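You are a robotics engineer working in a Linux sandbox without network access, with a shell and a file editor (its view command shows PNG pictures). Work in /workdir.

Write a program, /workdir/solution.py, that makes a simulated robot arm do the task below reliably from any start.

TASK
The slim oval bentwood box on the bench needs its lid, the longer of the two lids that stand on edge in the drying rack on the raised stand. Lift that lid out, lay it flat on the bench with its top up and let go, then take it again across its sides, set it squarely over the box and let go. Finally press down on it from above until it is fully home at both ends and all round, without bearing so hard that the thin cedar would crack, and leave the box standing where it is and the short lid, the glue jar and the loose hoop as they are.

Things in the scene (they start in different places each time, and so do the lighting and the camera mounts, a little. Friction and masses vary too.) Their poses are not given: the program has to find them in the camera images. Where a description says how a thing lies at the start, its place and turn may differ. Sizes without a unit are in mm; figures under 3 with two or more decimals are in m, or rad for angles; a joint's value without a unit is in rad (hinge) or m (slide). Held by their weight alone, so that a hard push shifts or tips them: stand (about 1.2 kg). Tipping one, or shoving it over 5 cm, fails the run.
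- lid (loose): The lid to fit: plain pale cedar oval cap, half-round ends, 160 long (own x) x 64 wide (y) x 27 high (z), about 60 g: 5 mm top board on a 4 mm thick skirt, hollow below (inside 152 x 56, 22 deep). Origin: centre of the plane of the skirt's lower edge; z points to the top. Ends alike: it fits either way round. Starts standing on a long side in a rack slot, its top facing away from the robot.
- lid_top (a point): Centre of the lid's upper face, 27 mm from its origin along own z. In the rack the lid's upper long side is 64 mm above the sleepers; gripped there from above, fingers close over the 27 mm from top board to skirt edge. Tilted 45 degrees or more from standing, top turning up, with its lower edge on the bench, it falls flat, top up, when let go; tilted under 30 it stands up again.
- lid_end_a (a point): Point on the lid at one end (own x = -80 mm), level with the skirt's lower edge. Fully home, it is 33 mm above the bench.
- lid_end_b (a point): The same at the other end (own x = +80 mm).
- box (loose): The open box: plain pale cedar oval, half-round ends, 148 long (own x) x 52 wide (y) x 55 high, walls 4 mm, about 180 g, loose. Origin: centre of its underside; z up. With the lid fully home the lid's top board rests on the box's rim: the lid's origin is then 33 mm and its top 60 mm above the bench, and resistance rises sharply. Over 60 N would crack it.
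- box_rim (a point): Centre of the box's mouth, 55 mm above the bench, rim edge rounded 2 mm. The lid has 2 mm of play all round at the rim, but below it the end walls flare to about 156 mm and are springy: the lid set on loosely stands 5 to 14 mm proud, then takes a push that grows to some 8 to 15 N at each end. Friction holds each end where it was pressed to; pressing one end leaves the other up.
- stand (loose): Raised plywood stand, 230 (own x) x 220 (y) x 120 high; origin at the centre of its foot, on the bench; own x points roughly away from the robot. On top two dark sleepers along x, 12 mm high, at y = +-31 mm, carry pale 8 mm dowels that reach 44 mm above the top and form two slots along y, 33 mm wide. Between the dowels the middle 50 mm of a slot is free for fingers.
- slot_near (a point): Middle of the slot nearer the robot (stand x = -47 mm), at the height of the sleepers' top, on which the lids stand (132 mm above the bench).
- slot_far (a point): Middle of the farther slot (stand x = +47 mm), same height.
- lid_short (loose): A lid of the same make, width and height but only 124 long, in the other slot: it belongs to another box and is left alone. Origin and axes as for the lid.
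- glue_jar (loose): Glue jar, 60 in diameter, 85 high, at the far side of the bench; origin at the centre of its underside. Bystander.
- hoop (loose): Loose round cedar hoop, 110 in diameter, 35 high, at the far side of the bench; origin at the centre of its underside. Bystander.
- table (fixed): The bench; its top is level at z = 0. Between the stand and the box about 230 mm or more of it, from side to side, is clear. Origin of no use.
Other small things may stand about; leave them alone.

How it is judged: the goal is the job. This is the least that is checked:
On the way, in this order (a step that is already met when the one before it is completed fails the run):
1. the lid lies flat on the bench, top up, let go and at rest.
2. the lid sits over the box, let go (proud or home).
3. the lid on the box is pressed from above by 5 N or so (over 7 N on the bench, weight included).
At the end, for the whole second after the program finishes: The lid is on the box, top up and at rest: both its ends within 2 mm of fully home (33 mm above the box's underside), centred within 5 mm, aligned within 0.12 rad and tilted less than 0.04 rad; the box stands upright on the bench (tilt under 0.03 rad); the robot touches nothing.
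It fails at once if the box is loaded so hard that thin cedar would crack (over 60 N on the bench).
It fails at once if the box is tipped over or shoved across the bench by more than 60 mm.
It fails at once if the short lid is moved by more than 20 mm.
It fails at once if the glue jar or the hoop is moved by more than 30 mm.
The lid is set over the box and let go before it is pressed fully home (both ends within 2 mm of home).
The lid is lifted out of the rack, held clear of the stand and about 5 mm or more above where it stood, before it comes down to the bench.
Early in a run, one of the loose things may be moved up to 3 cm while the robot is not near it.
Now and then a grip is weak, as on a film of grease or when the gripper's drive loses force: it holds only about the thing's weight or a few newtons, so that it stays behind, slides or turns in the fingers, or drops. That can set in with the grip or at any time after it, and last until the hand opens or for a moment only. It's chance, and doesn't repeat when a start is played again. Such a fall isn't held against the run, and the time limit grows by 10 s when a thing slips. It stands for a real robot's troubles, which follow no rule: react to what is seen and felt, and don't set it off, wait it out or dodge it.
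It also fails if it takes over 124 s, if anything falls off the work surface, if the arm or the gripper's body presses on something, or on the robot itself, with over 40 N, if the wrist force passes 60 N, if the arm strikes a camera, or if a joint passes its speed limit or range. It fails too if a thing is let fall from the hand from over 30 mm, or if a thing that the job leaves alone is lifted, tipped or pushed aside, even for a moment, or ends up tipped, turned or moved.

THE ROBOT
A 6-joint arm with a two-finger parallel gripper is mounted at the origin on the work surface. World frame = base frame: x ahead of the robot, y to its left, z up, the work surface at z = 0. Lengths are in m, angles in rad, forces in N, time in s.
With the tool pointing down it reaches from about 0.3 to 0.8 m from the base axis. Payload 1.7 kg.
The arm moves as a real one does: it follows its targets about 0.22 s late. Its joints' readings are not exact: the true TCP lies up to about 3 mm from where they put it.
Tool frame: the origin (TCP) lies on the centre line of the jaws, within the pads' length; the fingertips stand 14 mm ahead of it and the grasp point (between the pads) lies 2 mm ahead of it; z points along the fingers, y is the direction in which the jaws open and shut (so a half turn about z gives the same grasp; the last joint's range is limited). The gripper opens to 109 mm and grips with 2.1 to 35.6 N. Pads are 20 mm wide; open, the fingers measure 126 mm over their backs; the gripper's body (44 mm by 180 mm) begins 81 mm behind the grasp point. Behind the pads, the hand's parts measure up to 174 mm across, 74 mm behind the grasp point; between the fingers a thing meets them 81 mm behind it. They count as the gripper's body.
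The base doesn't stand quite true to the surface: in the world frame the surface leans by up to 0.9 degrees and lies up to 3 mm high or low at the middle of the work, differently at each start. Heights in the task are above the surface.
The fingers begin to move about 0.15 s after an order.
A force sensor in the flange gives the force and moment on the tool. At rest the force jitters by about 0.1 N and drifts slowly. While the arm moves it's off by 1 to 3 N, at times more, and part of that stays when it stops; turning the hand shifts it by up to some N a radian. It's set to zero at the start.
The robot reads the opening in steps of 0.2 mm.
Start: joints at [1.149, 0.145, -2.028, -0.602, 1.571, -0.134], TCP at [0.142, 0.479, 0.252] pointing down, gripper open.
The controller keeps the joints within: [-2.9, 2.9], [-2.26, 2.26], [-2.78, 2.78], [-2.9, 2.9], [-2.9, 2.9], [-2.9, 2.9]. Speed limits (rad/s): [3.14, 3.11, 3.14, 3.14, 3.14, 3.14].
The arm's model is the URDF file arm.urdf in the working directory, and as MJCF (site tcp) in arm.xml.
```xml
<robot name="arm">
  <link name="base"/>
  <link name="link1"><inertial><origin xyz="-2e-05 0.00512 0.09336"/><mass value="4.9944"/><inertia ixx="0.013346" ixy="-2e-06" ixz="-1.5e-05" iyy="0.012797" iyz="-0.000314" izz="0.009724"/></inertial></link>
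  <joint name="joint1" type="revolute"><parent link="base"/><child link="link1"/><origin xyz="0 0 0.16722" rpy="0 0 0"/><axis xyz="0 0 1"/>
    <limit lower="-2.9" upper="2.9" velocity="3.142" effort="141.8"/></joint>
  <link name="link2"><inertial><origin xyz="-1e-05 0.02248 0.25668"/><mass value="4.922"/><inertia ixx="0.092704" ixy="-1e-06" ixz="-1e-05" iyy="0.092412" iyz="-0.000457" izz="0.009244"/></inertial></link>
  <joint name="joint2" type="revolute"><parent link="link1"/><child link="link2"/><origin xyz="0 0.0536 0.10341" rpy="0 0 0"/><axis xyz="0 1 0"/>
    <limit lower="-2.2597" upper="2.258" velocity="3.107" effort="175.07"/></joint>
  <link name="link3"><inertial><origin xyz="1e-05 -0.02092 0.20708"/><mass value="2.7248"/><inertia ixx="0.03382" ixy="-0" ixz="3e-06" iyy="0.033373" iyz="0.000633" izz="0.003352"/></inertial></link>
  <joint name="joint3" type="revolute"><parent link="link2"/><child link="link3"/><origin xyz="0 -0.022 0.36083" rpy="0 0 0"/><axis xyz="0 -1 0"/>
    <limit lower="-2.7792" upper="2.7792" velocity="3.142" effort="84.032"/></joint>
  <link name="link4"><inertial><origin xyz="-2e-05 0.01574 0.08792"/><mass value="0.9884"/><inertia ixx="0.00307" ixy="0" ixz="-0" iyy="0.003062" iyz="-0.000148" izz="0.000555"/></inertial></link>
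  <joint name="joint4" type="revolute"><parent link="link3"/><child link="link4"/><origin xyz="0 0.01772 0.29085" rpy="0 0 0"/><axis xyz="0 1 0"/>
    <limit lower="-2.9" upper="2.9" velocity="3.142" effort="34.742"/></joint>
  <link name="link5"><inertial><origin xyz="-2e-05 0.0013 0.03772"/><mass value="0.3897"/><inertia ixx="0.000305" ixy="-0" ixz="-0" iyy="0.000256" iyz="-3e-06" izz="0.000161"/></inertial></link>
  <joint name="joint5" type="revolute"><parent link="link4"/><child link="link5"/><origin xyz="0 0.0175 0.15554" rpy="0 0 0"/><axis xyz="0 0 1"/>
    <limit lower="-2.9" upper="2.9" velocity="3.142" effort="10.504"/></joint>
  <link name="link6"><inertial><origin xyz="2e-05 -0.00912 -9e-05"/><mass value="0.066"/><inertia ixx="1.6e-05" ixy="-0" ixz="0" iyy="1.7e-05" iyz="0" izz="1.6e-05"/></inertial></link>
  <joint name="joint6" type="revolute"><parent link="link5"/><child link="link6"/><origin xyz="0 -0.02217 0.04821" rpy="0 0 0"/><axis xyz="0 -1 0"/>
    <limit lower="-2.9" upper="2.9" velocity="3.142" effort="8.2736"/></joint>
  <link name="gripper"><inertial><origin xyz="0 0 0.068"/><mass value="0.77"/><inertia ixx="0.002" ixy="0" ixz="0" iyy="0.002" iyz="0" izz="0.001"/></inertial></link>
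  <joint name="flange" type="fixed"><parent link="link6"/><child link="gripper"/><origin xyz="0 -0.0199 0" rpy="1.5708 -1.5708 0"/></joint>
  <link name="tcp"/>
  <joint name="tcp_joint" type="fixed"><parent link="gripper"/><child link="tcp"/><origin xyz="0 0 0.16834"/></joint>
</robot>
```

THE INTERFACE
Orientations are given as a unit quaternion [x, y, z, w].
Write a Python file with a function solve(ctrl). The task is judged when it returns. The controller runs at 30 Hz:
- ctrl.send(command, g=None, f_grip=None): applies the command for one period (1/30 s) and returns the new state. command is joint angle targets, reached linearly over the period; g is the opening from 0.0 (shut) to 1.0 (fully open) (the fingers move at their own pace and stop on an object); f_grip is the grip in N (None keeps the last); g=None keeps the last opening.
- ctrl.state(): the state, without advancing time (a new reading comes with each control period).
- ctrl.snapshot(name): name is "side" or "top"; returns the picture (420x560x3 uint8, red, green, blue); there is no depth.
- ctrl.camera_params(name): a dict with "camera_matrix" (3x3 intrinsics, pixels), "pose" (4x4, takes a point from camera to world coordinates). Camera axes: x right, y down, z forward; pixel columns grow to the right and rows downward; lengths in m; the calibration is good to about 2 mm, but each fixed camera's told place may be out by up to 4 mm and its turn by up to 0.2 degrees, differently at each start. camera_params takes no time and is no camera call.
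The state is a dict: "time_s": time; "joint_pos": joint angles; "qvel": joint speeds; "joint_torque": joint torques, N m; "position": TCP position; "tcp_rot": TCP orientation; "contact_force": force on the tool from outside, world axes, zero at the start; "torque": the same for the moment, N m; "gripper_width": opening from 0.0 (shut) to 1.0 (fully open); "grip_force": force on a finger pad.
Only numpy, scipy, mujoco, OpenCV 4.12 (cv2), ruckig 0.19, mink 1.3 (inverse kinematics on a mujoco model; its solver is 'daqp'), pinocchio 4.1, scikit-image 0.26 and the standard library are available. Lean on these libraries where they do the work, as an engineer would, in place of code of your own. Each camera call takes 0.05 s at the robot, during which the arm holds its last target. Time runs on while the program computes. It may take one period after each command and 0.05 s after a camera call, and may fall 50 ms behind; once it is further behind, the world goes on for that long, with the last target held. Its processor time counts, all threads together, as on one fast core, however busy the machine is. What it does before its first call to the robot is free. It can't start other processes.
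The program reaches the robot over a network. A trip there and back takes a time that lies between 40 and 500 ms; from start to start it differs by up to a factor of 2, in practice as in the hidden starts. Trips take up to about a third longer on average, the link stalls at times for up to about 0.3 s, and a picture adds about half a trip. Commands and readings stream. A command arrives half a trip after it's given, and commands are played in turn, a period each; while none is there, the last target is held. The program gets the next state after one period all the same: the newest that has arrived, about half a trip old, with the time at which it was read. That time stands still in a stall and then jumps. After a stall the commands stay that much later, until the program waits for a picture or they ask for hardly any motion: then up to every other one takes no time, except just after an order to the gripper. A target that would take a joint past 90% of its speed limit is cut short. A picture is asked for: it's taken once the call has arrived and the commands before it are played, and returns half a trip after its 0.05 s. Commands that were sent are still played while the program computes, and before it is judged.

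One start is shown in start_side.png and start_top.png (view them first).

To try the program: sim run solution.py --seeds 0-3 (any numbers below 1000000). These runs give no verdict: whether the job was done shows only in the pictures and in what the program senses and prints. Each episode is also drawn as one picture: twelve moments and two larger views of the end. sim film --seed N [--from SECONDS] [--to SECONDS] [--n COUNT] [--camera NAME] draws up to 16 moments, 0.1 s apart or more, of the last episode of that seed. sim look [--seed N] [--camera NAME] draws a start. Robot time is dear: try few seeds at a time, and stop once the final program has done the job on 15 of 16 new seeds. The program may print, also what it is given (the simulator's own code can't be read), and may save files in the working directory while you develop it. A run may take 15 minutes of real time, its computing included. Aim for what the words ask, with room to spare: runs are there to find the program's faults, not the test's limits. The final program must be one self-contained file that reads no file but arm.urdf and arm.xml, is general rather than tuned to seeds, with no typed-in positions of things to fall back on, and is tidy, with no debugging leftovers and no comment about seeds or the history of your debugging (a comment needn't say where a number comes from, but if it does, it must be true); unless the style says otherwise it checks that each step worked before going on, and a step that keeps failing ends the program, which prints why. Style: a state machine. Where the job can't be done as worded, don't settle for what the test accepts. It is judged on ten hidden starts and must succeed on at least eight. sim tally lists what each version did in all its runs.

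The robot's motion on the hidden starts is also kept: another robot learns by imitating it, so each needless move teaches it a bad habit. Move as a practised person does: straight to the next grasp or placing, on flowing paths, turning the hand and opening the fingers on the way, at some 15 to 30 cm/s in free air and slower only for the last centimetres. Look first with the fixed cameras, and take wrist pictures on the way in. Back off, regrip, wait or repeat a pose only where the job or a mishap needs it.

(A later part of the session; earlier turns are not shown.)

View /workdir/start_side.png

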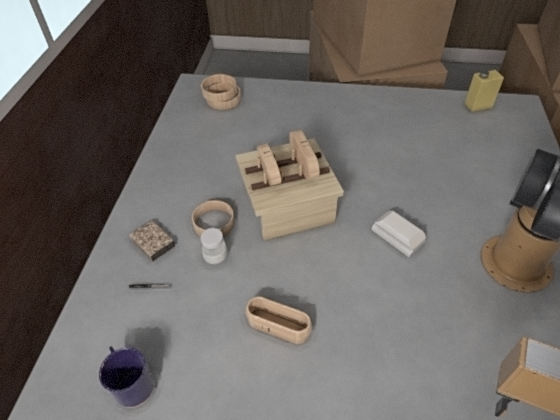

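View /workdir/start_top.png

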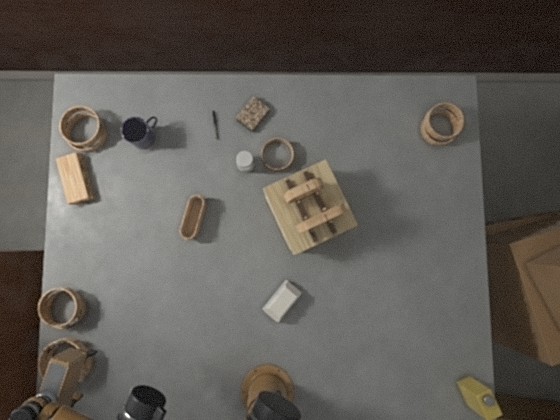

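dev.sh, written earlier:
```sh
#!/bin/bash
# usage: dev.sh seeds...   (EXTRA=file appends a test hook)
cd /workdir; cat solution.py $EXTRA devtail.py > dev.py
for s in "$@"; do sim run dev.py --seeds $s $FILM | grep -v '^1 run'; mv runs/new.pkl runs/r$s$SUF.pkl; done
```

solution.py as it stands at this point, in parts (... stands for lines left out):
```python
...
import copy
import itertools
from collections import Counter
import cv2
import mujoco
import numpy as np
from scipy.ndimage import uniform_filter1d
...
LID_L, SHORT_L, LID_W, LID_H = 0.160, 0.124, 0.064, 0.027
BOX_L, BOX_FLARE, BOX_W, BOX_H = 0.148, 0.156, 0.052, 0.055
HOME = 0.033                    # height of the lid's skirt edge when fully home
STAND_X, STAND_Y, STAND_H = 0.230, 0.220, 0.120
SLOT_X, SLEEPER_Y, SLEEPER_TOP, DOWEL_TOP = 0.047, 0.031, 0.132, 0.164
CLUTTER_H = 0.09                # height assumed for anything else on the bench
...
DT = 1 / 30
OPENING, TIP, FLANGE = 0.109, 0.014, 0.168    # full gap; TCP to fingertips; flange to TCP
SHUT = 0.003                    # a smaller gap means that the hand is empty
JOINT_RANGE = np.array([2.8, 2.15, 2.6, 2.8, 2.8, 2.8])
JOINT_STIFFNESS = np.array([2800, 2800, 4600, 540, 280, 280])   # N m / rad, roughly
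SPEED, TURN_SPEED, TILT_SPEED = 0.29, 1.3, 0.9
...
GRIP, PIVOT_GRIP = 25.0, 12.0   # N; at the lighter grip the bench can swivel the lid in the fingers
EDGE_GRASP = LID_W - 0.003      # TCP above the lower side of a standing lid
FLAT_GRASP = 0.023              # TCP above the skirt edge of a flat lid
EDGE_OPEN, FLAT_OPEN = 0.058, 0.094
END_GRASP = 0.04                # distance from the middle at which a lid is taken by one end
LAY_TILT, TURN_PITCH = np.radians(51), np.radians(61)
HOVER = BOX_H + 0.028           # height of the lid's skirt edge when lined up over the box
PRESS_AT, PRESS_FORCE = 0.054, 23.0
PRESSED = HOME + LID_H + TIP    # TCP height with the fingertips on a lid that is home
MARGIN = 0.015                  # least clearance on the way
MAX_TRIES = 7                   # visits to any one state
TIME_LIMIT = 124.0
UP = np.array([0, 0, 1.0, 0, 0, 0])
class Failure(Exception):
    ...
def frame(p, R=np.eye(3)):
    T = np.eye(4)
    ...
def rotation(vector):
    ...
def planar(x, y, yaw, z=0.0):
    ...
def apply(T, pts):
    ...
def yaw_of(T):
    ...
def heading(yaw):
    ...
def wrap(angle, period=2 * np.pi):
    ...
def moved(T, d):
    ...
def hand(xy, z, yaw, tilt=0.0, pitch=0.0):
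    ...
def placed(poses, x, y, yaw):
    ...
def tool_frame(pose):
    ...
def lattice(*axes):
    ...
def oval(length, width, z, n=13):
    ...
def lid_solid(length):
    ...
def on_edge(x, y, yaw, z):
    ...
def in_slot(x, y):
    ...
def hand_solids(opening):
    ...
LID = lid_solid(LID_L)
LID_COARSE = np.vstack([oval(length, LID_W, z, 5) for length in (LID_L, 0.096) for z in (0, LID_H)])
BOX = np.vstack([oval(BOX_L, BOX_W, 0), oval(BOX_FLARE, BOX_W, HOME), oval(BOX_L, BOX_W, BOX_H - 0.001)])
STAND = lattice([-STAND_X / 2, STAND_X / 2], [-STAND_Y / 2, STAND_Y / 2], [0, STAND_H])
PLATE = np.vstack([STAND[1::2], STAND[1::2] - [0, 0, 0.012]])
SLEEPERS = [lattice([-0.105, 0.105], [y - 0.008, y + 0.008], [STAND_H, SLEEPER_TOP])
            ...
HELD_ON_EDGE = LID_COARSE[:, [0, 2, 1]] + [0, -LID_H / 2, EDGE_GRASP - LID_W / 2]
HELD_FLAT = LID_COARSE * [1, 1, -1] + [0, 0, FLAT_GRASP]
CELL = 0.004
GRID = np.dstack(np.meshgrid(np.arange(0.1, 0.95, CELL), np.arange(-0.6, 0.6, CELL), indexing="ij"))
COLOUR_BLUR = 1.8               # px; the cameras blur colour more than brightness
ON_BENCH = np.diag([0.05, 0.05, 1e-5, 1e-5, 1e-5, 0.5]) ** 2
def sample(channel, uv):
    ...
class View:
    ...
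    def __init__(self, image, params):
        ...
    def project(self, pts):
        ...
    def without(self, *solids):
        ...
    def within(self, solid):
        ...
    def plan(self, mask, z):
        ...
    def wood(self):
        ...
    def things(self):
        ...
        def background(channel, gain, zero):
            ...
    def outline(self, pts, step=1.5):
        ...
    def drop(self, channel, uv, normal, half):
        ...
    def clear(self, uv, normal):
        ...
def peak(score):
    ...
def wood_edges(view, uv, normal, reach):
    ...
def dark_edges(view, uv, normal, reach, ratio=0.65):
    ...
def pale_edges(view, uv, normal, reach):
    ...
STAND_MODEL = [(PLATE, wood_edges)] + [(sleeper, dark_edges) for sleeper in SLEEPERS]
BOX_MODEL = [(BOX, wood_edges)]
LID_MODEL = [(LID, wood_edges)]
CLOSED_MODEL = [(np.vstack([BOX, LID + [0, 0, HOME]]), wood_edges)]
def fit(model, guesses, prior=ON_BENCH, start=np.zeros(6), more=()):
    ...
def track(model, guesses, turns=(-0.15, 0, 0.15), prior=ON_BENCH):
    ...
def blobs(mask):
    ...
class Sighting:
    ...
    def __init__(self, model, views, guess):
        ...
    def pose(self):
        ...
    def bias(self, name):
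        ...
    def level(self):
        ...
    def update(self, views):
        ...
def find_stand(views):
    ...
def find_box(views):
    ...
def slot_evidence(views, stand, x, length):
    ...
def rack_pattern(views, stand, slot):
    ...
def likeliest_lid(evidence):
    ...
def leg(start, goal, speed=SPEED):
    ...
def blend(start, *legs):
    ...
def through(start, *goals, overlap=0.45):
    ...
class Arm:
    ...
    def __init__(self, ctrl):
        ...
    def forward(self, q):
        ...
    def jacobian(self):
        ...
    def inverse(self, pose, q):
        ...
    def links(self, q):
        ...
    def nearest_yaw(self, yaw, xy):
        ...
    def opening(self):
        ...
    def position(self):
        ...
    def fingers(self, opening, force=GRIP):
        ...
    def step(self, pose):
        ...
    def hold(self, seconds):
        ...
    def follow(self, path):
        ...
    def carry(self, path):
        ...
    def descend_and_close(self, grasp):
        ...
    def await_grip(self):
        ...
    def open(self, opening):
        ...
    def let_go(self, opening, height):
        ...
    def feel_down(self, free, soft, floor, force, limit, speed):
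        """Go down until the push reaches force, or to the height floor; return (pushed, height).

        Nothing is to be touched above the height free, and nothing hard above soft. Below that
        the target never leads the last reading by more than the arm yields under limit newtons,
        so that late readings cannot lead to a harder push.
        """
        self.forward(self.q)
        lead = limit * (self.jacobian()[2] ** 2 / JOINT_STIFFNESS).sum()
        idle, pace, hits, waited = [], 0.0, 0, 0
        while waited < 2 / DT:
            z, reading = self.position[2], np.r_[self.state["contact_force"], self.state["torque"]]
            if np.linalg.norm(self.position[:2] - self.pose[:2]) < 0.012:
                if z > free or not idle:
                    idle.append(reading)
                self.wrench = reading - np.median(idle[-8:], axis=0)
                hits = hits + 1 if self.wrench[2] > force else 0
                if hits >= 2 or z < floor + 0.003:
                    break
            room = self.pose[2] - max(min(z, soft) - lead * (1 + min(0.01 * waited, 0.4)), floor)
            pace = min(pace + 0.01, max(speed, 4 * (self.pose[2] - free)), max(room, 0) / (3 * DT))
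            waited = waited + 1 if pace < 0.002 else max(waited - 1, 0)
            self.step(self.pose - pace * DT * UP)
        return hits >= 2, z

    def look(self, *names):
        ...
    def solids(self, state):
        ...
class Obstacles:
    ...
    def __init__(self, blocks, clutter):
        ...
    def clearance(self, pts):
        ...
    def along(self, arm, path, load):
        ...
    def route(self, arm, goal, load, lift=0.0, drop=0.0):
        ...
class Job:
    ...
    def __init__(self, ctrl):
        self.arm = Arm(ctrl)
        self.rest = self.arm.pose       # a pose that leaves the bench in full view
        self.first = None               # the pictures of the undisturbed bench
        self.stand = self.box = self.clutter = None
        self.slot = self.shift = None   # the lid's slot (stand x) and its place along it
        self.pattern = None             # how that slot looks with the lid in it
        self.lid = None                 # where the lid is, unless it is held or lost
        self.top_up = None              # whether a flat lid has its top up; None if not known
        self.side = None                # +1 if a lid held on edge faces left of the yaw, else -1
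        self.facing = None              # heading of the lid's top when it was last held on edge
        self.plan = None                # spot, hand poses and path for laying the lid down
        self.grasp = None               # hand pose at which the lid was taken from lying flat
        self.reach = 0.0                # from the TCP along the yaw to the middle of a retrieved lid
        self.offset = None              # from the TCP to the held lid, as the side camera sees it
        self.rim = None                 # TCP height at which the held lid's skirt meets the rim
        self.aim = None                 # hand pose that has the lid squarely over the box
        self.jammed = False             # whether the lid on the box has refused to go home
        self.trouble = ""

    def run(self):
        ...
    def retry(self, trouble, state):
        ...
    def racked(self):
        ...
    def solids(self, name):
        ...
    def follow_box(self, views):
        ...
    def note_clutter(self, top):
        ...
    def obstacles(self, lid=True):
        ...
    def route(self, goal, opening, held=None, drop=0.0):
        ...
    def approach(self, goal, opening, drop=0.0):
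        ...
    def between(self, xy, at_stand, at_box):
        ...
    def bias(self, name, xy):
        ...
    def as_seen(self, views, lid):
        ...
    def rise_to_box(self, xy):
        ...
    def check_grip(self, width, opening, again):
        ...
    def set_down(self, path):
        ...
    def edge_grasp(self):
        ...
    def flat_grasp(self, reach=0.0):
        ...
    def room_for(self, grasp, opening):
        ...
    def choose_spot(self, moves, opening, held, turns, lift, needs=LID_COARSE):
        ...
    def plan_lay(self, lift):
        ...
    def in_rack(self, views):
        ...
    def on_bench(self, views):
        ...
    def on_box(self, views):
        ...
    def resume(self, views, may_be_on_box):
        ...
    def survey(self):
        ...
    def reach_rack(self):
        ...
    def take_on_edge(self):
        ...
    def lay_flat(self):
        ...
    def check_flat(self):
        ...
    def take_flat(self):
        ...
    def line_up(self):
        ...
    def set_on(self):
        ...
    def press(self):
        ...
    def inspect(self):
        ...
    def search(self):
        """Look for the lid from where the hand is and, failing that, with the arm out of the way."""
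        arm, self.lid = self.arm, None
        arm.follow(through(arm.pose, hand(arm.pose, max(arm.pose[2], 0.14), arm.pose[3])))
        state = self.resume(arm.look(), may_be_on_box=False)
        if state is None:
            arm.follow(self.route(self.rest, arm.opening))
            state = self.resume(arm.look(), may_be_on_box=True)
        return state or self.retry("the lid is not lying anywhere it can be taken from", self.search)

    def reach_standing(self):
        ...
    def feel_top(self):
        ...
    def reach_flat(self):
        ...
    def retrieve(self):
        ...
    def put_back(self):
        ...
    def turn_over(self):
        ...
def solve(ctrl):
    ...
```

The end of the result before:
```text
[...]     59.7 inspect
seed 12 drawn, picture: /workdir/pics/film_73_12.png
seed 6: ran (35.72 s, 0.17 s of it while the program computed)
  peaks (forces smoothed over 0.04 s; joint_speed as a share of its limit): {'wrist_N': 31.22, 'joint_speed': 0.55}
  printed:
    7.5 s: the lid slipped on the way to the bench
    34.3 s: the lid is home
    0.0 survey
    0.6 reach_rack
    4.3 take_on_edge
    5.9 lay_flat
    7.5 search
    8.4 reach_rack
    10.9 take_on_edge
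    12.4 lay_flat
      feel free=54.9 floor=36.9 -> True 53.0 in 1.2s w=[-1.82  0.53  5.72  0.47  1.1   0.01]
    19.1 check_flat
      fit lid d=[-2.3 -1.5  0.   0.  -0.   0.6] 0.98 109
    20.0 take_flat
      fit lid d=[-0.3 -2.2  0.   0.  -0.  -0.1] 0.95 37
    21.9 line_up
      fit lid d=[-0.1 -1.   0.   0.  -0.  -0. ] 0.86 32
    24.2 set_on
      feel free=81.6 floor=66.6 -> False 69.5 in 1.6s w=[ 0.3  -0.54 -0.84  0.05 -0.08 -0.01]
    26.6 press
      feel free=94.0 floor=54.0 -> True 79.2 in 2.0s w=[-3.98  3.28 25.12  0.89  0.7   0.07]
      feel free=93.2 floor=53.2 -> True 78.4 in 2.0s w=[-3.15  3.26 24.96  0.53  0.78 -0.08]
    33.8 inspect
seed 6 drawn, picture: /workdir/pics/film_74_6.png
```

```bash
cd /workdir; python - <<'E'
s=open('solution.py').read()
def rep(a,b):
    global s
    assert s.count(a)==1,(s.count(a),a); s=s.replace(a,b)
rep("while waited < 2 / DT:","while waited < 2.5:")
rep("            room = self.pose[2] - max(min(z, soft) - lead * (1 + min(0.01 * waited, 0.4)), floor)\n",
"            extra = np.clip(0.4 * (waited - 1), 0, 0.3)     # in case the arm is softer than reckoned\n            room = self.pose[2] - max(min(z, soft) - lead * (1 + extra), floor)\n")
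rep("waited = waited + 1 if pace < 0.002 else max(waited - 1, 0)","waited = waited + DT if pace < 0.004 else max(waited - DT, 0)")
open('solution.py','w').write(s)
E
cat > hook_on.py <<'E'
_so=Job.set_on; _once=[0]
def _set(self):
    if _once[0]: return _so(self)
    _once[0]=1; arm=self.arm
    a=hand(self.aim[:2]+_OFF*heading(self.aim[3]),self.rim+.006,self.aim[3]+_YAW)
    arm.follow(through(arm.pose,hand(a,arm.pose[2],a[3]),a));arm.hold(.4);arm.open(.08);arm.follow(through(arm.pose,a+.04*UP));arm.fingers(0);arm.hold(1)
    return self.search
Job.set_on=_set
E
(echo "_OFF=.012;_YAW=.3"; cat hook_on.py) > h1.py; (echo "_OFF=0;_YAW=0"; cat hook_on.py) > h2.py
EXTRA=h1.py SUF=o ./dev.sh 13 | grep -v 'fit stand'; EXTRA=h2.py SUF=o ./dev.sh 15 | grep -v 'fit stand'
```

```text
seed 13: ran (59.38 s, 0.4 s of it while the program computed)
  peaks (forces smoothed over 0.04 s; joint_speed as a share of its limit): {'wrist_N': 35.78, 'joint_speed': 0.58}
  printed:
    57.9 s: the lid is home
    0.0 survey
    0.8 reach_rack
      fit box d=[-0.1 -0.2 -0.   0.   0.   0.1] 0.99 186
    5.6 take_on_edge
    7.2 lay_flat
      feel free=54.9 floor=36.9 -> True 51.7 in 1.6s w=[-1.32 -0.78  5.25 -0.53  1.06 -0.12]
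    14.0 check_flat
      fit lid d=[ 0.3 -5.1  0.  -0.  -0.   0.7] 0.98 94
      fit box d=[-0.4 -0.3 -0.   0.   0.   0.6] 0.97 182
    15.2 take_flat
      fit lid d=[-0.   0.6  0.   0.  -0.   0. ] 0.98 43
    17.1 line_up
      fit lid d=[ 0.8 -0.2  0.  -0.   0.  -0. ] 0.94 47
    19.7 set_on
    23.3 search
      fit lid d=[-0.5 15.6  0.  -0.   0.  -3.8] 0.36 28
      fit lid d=[ -3.2  14.9   0.    0.   -0.  -12.5] 0.44 29
      fit lid d=[ 5.4 -6.3  0.   0.  -0.  -0.9] 0.24 8
      fit lid d=[-9.8 26.4  0.  -0.   0.   5. ] 0.49 52
      fit box d=[ 0.5  0.4 -0.   0.  -0.  -0. ] 0.48 90
      fit lid d=[11.7 -0.2  5.9 -1.4  1.2 17. ] 0.71 143
    28.8 retrieve
    33.0 put_back
      feel free=42.0 floor=16.0 -> False 18.9 in 3.3s w=[-0.14  0.16 -0.6   0.   -0.   -0.01]
    38.8 check_flat
      fit lid d=[ 1.1 -2.  -0.  -0.   0.   0. ] 0.97 101
      fit box d=[ 0.4  0.  -0.   0.  -0.  -0.6] 1.00 124
    39.9 feel_top
      feel free=49.0 floor=23.0 -> True 45.1 in 1.2s w=[-1.4  -0.52  5.28 -0.06  0.31 -0.01]
    42.3 reach_flat
    43.0 take_flat
      fit lid d=[-0.9 -1.7  0.  -0.  -0.   0.1] 0.91 49
    44.8 line_up
      fit lid d=[-1.  -0.9 -0.   0.  -0.  -0. ] 0.77 36
    47.1 set_on
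      feel free=80.5 floor=65.5 -> False 68.4 in 1.9s w=[-0.62 -0.5  -0.25  0.   -0.   -0.01]
    49.8 press
      feel free=94.0 floor=54.0 -> True 78.1 in 2.2s w=[-7.33  0.74 23.94  0.13  1.5   0.04]
      feel free=92.1 floor=52.1 -> True 78.0 in 1.9s w=[-5.3  -0.76 25.36 -0.14  1.27 -0.11]
    57.2 inspect
seed 13 drawn, picture: /workdir/pics/film_75_13.png
seed 15: ran (45.41 s, 0.36 s of it while the program computed)
  peaks (forces smoothed over 0.04 s; joint_speed as a share of its limit): {'wrist_N': 36.85, 'joint_speed': 0.57}
  printed:
    44.0 s: the lid is home
    0.0 survey
    0.8 reach_rack
      fit box d=[-0.8 -0.2 -0.   0.   0.  -0.1] 0.94 103
    5.0 take_on_edge
    6.8 lay_flat
      feel free=54.9 floor=36.9 -> True 47.3 in 3.0s w=[ 0.04 -0.83  4.45  0.58  0.53  0.09]
    15.3 check_flat
      fit lid d=[-0.4  4.6  0.   0.  -0.  -1.5] 0.99 112
      fit box d=[ 0.1  0.4  0.   0.   0.  -0.6] 0.99 75
    16.4 take_flat
      fit lid d=[ 0.1 -0.6  0.  -0.  -0.  -0. ] 1.00 47
    18.3 line_up
      fit lid d=[ 0.6 -0.6 -0.   0.   0.   0. ] 0.62 20
    21.0 set_on
    24.1 search
      fit lid d=[-1.3 -6.3  0.  -0.   0.   1.8] 0.90 9
      fit lid d=[-0.4  1.2  0.  -0.  -0.   3. ] 1.00 12
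      fit lid d=[ 3.1 -4.1 -0.   0.   0.   3.1] 0.00 0
      fit lid d=[ 7.  10.6  0.   0.   0.   9.6] 0.12 6
      fit box d=[2.1 0.8 0.  0.  0.  1. ] 0.29 45
      fit lid d=[-3.2  0.6 -3.2  1.5 -2.1 -0.5] 0.85 140
    35.2 press
      feel free=94.0 floor=54.0 -> True 69.6 in 3.2s w=[-3.45  4.23 27.22  0.92  0.85  0.03]
      feel free=83.6 floor=43.6 -> True 70.5 in 1.9s w=[-4.88  3.18 26.46  0.71  0.9  -0.04]
    43.4 inspect
seed 15 drawn, picture: /workdir/pics/film_76_15.png
```

```bash
cd /workdir; python - <<'E'
s=open('solution.py').read()
def rep(a,b):
    global s
    assert s.count(a)==1,(s.count(a),a); s=s.replace(a,b)
rep("            arm.follow(self.route(self.rest, arm.opening))\n","            mirror = np.copysign(1, arm.pose[1] * self.rest[1])\n            arm.follow(self.route(self.rest * [1, mirror, 1, mirror, 1, 1], arm.opening))\n")
rep("# a pose that leaves the bench in full view","# this pose and its mirror image leave the bench in view")
open('solution.py','w').write(s)
E
sed -n '1,45p;400,800p' solution.py; awk 'length>120{print FNR": "length}' solution.py
```

```text
"""Fit the long lid from the drying rack onto the bentwood box.

The job is a state machine (class Job). Things are found by fitting their known shapes to
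the outlines in the two fixed cameras; contacts are made by feel.

A hand pose is [x, y, z, yaw, tilt, pitch]. yaw is the heading of the tool's x axis, which lies
along the lid; from straight down, tilt swings the fingers to the left of it and pitch along it.
"""
import copy
import itertools
from collections import Counter

import cv2
import mujoco
import numpy as np
from scipy.ndimage import uniform_filter1d

cv2.setNumThreads(1)

# Things (m)
LID_L, SHORT_L, LID_W, LID_H = 0.160, 0.124, 0.064, 0.027
BOX_L, BOX_FLARE, BOX_W, BOX_H = 0.148, 0.156, 0.052, 0.055
HOME = 0.033                    # height of the lid's skirt edge when fully home
STAND_X, STAND_Y, STAND_H = 0.230, 0.220, 0.120
SLOT_X, SLEEPER_Y, SLEEPER_TOP, DOWEL_TOP = 0.047, 0.031, 0.132, 0.164
CLUTTER_H = 0.09                # height assumed for anything else on the bench

# Robot
DT = 1 / 30
OPENING, TIP, FLANGE = 0.109, 0.014, 0.168    # full gap; TCP to fingertips; flange to TCP
SHUT = 0.003                    # a smaller gap means that the hand is empty
JOINT_RANGE = np.array([2.8, 2.15, 2.6, 2.8, 2.8, 2.8])
JOINT_STIFFNESS = np.array([2800, 2800, 4600, 540, 280, 280])   # N m / rad, roughly
SPEED, TURN_SPEED, TILT_SPEED = 0.29, 1.3, 0.9

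# Handling
GRIP, PIVOT_GRIP = 25.0, 12.0   # N; at the lighter grip the bench can swivel the lid in the fingers
EDGE_GRASP = LID_W - 0.003      # TCP above the lower side of a standing lid
FLAT_GRASP = 0.023              # TCP above the skirt edge of a flat lid
EDGE_OPEN, FLAT_OPEN = 0.058, 0.094
END_GRASP = 0.04                # distance from the middle at which a lid is taken by one end
LAY_TILT, TURN_PITCH = np.radians(51), np.radians(61)
HOVER = BOX_H + 0.028           # height of the lid's skirt edge when lined up over the box
PRESS_AT, PRESS_FORCE = 0.054, 23.0
PRESSED = HOME + LID_H + TIP    # TCP height with the fingertips on a lid that is home
    score = 0
    for name, view in views.items():
        S = stand.poses[name]
        T = S @ in_slot(x, 0)
        pts, normal = view.outline(apply(T, lid_solid(length)), 1)
        ends = abs((pts - T[:3, 3]) @ T[:3, 0]) > length / 2 - 0.025
        move = np.arange(-0.003, 0.0031, 0.0015)[:, None, None] * S[:3, 0] + shifts[:, None] * S[:3, 1]
        uv, normal = view.project(pts[ends] + move[:, :, None]), normal[ends]
        edge = np.minimum(abs(uniform_filter1d(view.drop(view.luma, uv, normal, 0.7), 5)), 0.08)
        if name == "top":
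            edge = 2 * edge
        else:   # from the side, the lids also stand out by their colour
            edge += 4 * np.clip(view.drop(view.pink, uv, normal, 1.5), -0.05, 0.05)
            edge += np.clip(view.drop(view.warm, uv, normal, 1.5), -0.15, 0.15)
        score = score + edge.mean(axis=2)
    return score.max(), shifts[np.argmax(score.max(axis=0))]


def rack_pattern(views, stand, slot):
    """Brightness along the sleepers on both sides of a slot, by view; NaN where hidden."""
    pts = lattice(slot + np.arange(-0.05, 0.051, 0.003), [-SLEEPER_Y, SLEEPER_Y], [SLEEPER_TOP])
    pattern = []
    for name, view in views.items():
        uv = view.project(apply(stand.poses[name], pts))
        luma = np.where(sample(view.hidden, uv) < 0.1, sample(view.luma, uv), np.nan)
        pattern.append(np.log(luma + 0.05))
    return np.concatenate(pattern)


def likeliest_lid(evidence):
    """The level pose at which a lid best covers a map on GRID of +1 (wood), -1 (bench) and 0."""
    u, v = np.meshgrid(*[np.arange(-21, 22) * CELL] * 2, indexing="ij")
    best = []
    for yaw in np.arange(0, np.pi, np.pi / 16):
        c, s = heading(yaw)
        shape = np.hypot(np.maximum(abs(c * u + s * v) - (LID_L - LID_W) / 2, 0), c * v - s * u) < 0.026
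        score = cv2.filter2D(evidence, -1, np.float32(shape / shape.sum()))
        best.append((score.max(), *GRID.reshape(-1, 2)[np.argmax(score)], yaw))
    return planar(*max(best)[1:])


# ---------------------------------------------------------------- motion

def leg(start, goal, speed=SPEED):
    """Displacements, one per period, of a smooth move that swings about the robot's base."""
    d = goal - start
    (r0, a0), (r1, a1) = ((np.hypot(p[0], p[1]), np.arctan2(p[1], p[0])) for p in (start, goal))
    span = max(np.linalg.norm([r1 - r0, (a1 - a0) * (r0 + r1) / 2, d[2]]) / speed,
               abs(d[3]) / TURN_SPEED, abs(d[4:]).max() / TILT_SPEED, 0.01)
    ramp = min(0.5, np.sqrt(0.55 * span))
    n = int(np.ceil((max(span, ramp) + ramp) / DT))
    t = (np.arange(n) + 0.5) * DT
    pace = np.sin(np.pi / 2 * np.minimum(np.minimum(t, t[::-1]) / ramp, 1)) ** 2
    u = np.cumsum(pace) / pace.sum()
    out = u[:, None] * d
    out[:, :2] = ((r0 + u * (r1 - r0)) * heading(a0 + u * (a1 - a0))).T - start[:2]
    return out


def blend(start, *legs):
    """The path made by adding overlapping legs, each given as (first period, displacements)."""
    path = np.tile(start, (max(at + len(d) for at, d in legs), 1))
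    for at, d in legs:
        path[at:at + len(d)] += d
        path[at + len(d):] += d[-1]
    return path


def through(start, *goals, overlap=0.45):
    """A path to the last goal that rounds the corners at the others."""
    legs = []
    for a, b in zip((start,) + goals, goals):
        d, at = leg(a, b), 0
        if legs:
            at, before = legs[-1]
            at += len(before) - int(overlap * min(len(before), len(d)))
        legs.append((at, d))
    return blend(start, *legs)


class Arm:
    """Kinematics, streamed moves, contact moves and pictures."""

    def __init__(self, ctrl):
        self.model = mujoco.MjModel.from_xml_path("arm.xml")
        self.data = mujoco.MjData(self.model)
        self.ctrl, self.state = ctrl, ctrl.state()
        self.q = np.array(self.state["joint_pos"])
        T = self.forward(self.q)
        self.pose = hand(T[:2, 3], T[2, 3], yaw_of(T))
        self.order = {}
        self.wrench = np.zeros(6)       # force and moment felt at the end of the last contact move

    def forward(self, q):
        self.data.qpos[:] = q
        mujoco.mj_kinematics(self.model, self.data)
        return frame(self.data.site_xpos[0], self.data.site_xmat[0].reshape(3, 3))

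    def jacobian(self):
        J = np.zeros((6, 6))
        mujoco.mj_comPos(self.model, self.data)
        mujoco.mj_jacSite(self.model, self.data, J[:3], J[3:], 0)
        return J

    def inverse(self, pose, q):
        """Joint angles near q that give the pose, or None."""
        goal, q = tool_frame(pose), np.array(q)
        for _ in range(30):
            T = self.forward(q)
            error = np.r_[goal[:3, 3] - T[:3, 3], cv2.Rodrigues(goal[:3, :3] @ T[:3, :3].T)[0][:, 0]]
            if abs(error).max() < 2e-5:
                return q
            J = self.jacobian()
            dq = J.T @ np.linalg.solve(J @ J.T + 1e-6 * np.eye(6), error)
            q += dq / max(1, abs(dq).max() / 0.4)
        return None

    def links(self, q):
        """The arm from shoulder to wrist as rods: (one end, other end, radius)."""
        self.forward(q)
        shoulder, elbow, hub, _, wrist = self.data.xpos[2:7].copy()
        left, out = self.data.xaxis[1], self.data.xaxis[4]
        return [(shoulder, elbow, 0.07), (elbow + 0.1 * left, elbow - 0.07 * left, 0.07),
                (elbow, hub - 0.03 * left, 0.052), (hub + 0.03 * left, hub - 0.1 * left, 0.05),
                (hub + 0.0175 * left, self.data.xpos[5] + 0.01 * out, 0.038)]

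    def nearest_yaw(self, yaw, xy):
        """The yaw, of those a half turn apart, that is nearest the present one and in range."""
        options = self.pose[3] + wrap(yaw - self.pose[3], np.pi) + np.array([0, -np.pi, np.pi])
        return min(options, key=lambda a: abs(a - self.pose[3]) + 9 * (abs(a - np.arctan2(xy[1], xy[0])) > 2.6))

    @property
    def opening(self):
        return self.state["gripper_width"] * OPENING

    @property
    def position(self):
        return np.array(self.state["position"])

    def fingers(self, opening, force=GRIP):
        """Give the gripper an order, which goes out with the next command."""
        self.order = {"g": opening / OPENING, "f_grip": force}

    def step(self, pose):
        q = self.inverse(pose, self.q)
        if q is None:
            raise Failure("a pose on the way is out of the arm's reach")
        self.q, self.pose = q, np.array(pose)
        self.state, self.order = self.ctrl.send(q, **self.order), {}

    def hold(self, seconds):
        for _ in range(round(seconds / DT)):
            self.step(self.pose)

    def follow(self, path):
        for pose in path:
            self.step(pose)

    def carry(self, path):
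        """Follow a path with a load. If the hand turns out empty, brake along it and return False."""
        for i, pose in enumerate(path):
            self.step(pose)
            if self.opening < SHUT:
                for at in i + np.cumsum(np.linspace(1, 0, 9)):
                    self.step([np.interp(at, np.arange(len(path)), column) for column in path.T])
                return False
        return True

    def descend_and_close(self, grasp):
        self.follow(through(self.pose, np.r_[grasp[:2], self.pose[2], grasp[3:]], grasp, overlap=0.7))
        self.hold(0.13)
        self.fingers(0)
        self.hold(0.47)

    def await_grip(self):
        """Wait until the closing fingers are felt to have stopped."""
        gaps = {}
        for _ in range(round(2.5 / DT)):
            gaps[self.state["time_s"]] = self.opening
            recent = list(gaps.values())[-3:]
            stopped = len(recent) == 3 and np.ptp(recent) < 0.0005
            if self.opening < SHUT or stopped and self.state["grip_force"] > 0.3:
                return
            self.step(self.pose)

    def open(self, opening):
        """Open the fingers and wait until that is felt."""
        self.fingers(opening)
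        for _ in range(round(2.5 / DT)):
            self.step(self.pose)
            if self.opening > opening - 0.005:
                return

    def let_go(self, opening, height):
        """Open the fingers while taking back the push of a contact that was felt at height."""
        self.fingers(opening)
        self.follow(through(self.pose, np.r_[self.pose[:2], max(height, self.pose[2]), self.pose[3:]]))
        self.hold(0.1)

    def feel_down(self, free, soft, floor, force, limit, speed):
        """Go down until the push reaches force, or to the height floor; return (pushed, height).

        Nothing is to be touched above the height free, and nothing hard above soft. Below that
        the target never leads the last reading by more than the arm yields under limit newtons,
        so that late readings cannot lead to a harder push.
        """
        self.forward(self.q)
        lead = limit * (self.jacobian()[2] ** 2 / JOINT_STIFFNESS).sum()
        idle, pace, hits, waited = [], 0.0, 0, 0
        while waited < 2.5:
            z, reading = self.position[2], np.r_[self.state["contact_force"], self.state["torque"]]
            if np.linalg.norm(self.position[:2] - self.pose[:2]) < 0.012:
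                if z > free or not idle:
                    idle.append(reading)
                self.wrench = reading - np.median(idle[-8:], axis=0)
                hits = hits + 1 if self.wrench[2] > force else 0
                if hits >= 2 or z < floor + 0.003:
                    break
            extra = np.clip(0.4 * (waited - 1), 0, 0.3)     # in case the arm is softer than reckoned
            room = self.pose[2] - max(min(z, soft) - lead * (1 + extra), floor)
            pace = min(pace + 0.01, max(speed, 4 * (self.pose[2] - free)), max(room, 0) / (3 * DT))
            waited = waited + DT if pace < 0.004 else max(waited - DT, 0)
            self.step(self.pose - pace * DT * UP)
        return hits >= 2, z

    def look(self, *names):
        """Pictures by camera name, with the robot masked out."""
        views = {}
        for name in names or ("top", "side"):
            image = self.ctrl.snapshot(name)
            self.state = self.ctrl.state()
            views[name] = image, self.ctrl.camera_params(name), self.state
        return {name: View(image, params).without(*self.solids(state)) for name, (image, params, state) in views.items()}

    def solids(self, state):
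        """Convex solids that cover the robot in the given state."""
        ball = lattice(*[[-1, 0, 1]] * 3)
        ball /= np.maximum(np.linalg.norm(ball, axis=1, keepdims=True), 1)
        rods = [np.vstack([a + 1.1 * r * ball, b + 1.1 * r * ball]) for a, b, r in self.links(state["joint_pos"])]
        T = self.forward(state["joint_pos"])
        return rods + [apply(T, pts) for pts in hand_solids(state["gripper_width"] * OPENING)]


class Obstacles:
    """Upright blocks, each (level pose, half length, half width, height), and a map of clutter."""

    def __init__(self, blocks, clutter):
        self.blocks = blocks
        self.distance = cv2.distanceTransform(1 - clutter, cv2.DIST_L2, 5) * np.float32(CELL)

    def clearance(self, pts):
        x, y, z = np.moveaxis(pts, -1, 0)
        cells = (pts[..., 1::-1] - GRID[0, 0, ::-1]) / CELL
        flat = sample(self.distance, np.clip(cells, 0, np.array(self.distance.shape[::-1]) - 1))
        squared = flat ** 2 + np.maximum(z - CLUTTER_H, 0) ** 2
        for T, a, b, height in self.blocks:
            dx, dy = x - T[0, 3], y - T[1, 3]
            squared = np.minimum(squared, np.maximum(abs(dx * T[0, 0] + dy * T[1, 0]) - a, 0) ** 2
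                                 + np.maximum(abs(dy * T[0, 0] - dx * T[1, 0]) - b, 0) ** 2
                                 + np.maximum(z - height, 0) ** 2)
        return np.sqrt(squared)

    def along(self, arm, path, load):
        """Clearance of the arm and of the tool-frame points load at each pose; -1 if out of reach."""
        q, pts, radii = arm.q, [], []
        for pose in path:
            q = arm.inverse(pose, q)
            if q is None or (abs(q) > JOINT_RANGE).any():
                return np.full(len(path), -1.0)
            rods = arm.links(q)[2:]
            pts.append(np.vstack([np.linspace(a, b, 6) for a, b, _ in rods] + [apply(tool_frame(pose), load)]))
            radii = np.r_[np.repeat([r for *_, r in rods], 6), np.zeros(len(load))]
        pts = np.array(pts)
        above_bench = (pts[..., 2] - radii)[:, radii > 0].min(axis=1)
        return np.minimum((self.clearance(pts) - radii).min(axis=1), above_bench)

    def route(self, arm, goal, load, lift=0.0, drop=0.0):
        """The most flowing clear path up by lift or more, across, and down by drop or more; or None."""
        start = arm.pose
        for extra in (0, 0.04, 0.1, 0.18):
            high, over = start.copy(), goal.copy()
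            high[2] = over[2] = max(start[2] + lift, goal[2] + drop) + extra
            over[4:] = 0
            up, across, down = leg(start, high), leg(high, over), leg(over, goal)
            leave = int(0.55 * len(up)) if high[2] > start[2] else 0
            for overlap in (0.75, 0.5, 0.25):
                sink = max(leave + len(across) - int(overlap * len(down)), leave)
                path = blend(start, (0, up), (leave, across), (sink, down))
                gap = self.along(arm, np.vstack([path[min(len(up), len(path) - 1)::4], goal]), load)
                if gap[-1] < 0:
                    return None
                if gap.min() >= min(MARGIN, gap[-1] - 0.002):
                    return path
        return None


# ---------------------------------------------------------------- the job

class Job:
    """Each state is a method that does one step, checks it and returns the next state."""

    def __init__(self, ctrl):
        self.arm = Arm(ctrl)
        self.rest = self.arm.pose       # this pose and its mirror image leave the bench in view
        self.first = None               # the pictures of the undisturbed bench
        self.stand = self.box = self.clutter = None
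        self.slot = self.shift = None   # the lid's slot (stand x) and its place along it
        self.pattern = None             # how that slot looks with the lid in it
        self.lid = None                 # where the lid is, unless it is held or lost
        self.top_up = None              # whether a flat lid has its top up; None if not known
        self.side = None                # +1 if a lid held on edge faces left of the yaw, else -1
        self.facing = None              # heading of the lid's top when it was last held on edge
        self.plan = None                # spot, hand poses and path for laying the lid down
        self.grasp = None               # hand pose at which the lid was taken from lying flat
        self.reach = 0.0                # from the TCP along the yaw to the middle of a retrieved lid
        self.offset = None              # from the TCP to the held lid, as the side camera sees it
        self.rim = None                 # TCP height at which the held lid's skirt meets the rim
        self.aim = None                 # hand pose that has the lid squarely over the box
        self.jammed = False             # whether the lid on the box has refused to go home
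        self.trouble = ""

    def run(self):
        state, tries = self.survey, Counter()
        while state:
            tries[state] += 1
            if tries[state] > MAX_TRIES:
                raise Failure(f"the step '{state.__name__}' keeps failing: {self.trouble}")
            if self.arm.state["time_s"] > TIME_LIMIT + 10 * tries[self.search]:
                raise Failure(f"time has run out; the last trouble was that {self.trouble}")
            state = state()

    def retry(self, trouble, state):
        self.trouble = trouble
        print(f"{self.arm.state['time_s']:.1f} s: {trouble}")
        return state

    # ---- what is known of the bench

    def racked(self):
        return self.stand.pose @ in_slot(self.slot, self.shift)

    def solids(self, name):
        """The stand, the short lid and the box as the named camera sees them."""
        S = self.stand.poses[name]
        return (apply(S, STAND), apply(S @ in_slot(-self.slot, 0), lid_solid(SHORT_L + 0.02)),
                apply(self.box.poses[name], BOX))

    def follow_box(self, views):
        self.box.update({name: view.without(*self.solids(name)[:2], apply(self.lid, LID))
                         for name, view in views.items()})

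    def note_clutter(self, top):
        top = top.without(*self.solids("top"), apply(self.lid, LID))
        top.hidden = cv2.dilate(top.hidden, np.ones((13, 13)))
        self.clutter |= top.plan(top.things(), 0.02)

    def obstacles(self, lid=True):
        S = self.stand.pose
        blocks = [(S, STAND_X / 2, STAND_Y / 2, STAND_H), (S, 0.105, 0.04, DOWEL_TOP),
                  (S @ planar(-self.slot, 0, 0), 0.017, SHORT_L / 2 + 0.012, SLEEPER_TOP + LID_W),
                  (self.box.pose, BOX_FLARE / 2, BOX_W / 2, BOX_H)]
        if lid and self.lid is not None:
            pts = apply(self.lid, LID)
            level = planar(*pts.mean(axis=0)[:2], yaw_of(self.lid))
            blocks.append((level, LID_L / 2, abs((pts - level[:3, 3]) @ level[:3, 1]).max(), pts[:, 2].max()))
        return Obstacles(blocks, self.clutter)

    def route(self, goal, opening, held=None, drop=0.0):
        load = np.vstack(hand_solids(opening) + ([] if held is None else [held]))
        path = self.obstacles().route(self.arm, goal, load, drop=drop)
        if path is None:
            raise Failure(f"there is no clear way to {np.round(goal[:3], 3)}")
        return path

    def approach(self, goal, opening, drop=0.0):
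        """Take the empty hand to goal, setting the fingers on the way."""
        path = self.route(goal, opening, drop=drop)
        self.arm.fingers(opening)
        self.arm.follow(path)
        self.arm.hold(max(0.7 - len(path) * DT, 0))

    def between(self, xy, at_stand, at_box):
        """A quantity known at the stand and at the box, interpolated to xy."""
        a, b = self.stand.pose[:2, 3], self.box.pose[:2, 3]
        return at_stand + (at_box - at_stand) * ((xy - a) @ (b - a)) / ((b - a) @ (b - a))

    def bias(self, name, xy):
        return np.r_[self.between(xy, self.stand.bias(name), self.box.bias(name)), 0]

    def as_seen(self, views, lid):
        """For each view, that view without the stand and the box, and where it would see this lid."""
        return [(view.without(*self.solids(name)), frame(self.bias(name, lid[:2, 3])) @ lid)
                for name, view in views.items()]

    def rise_to_box(self, xy):
        """How much higher the bench is under the box than at xy; triangulation overstates it a little."""
        return 0.8 * (self.box.level() - self.between(xy, self.stand.level(), self.box.level()))

    def check_grip(self, width, opening, again):
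        """None if the lid is held firmly; otherwise let go and return the state that mends it."""
        arm = self.arm
632: 121
1171: 121
1172: 126
```

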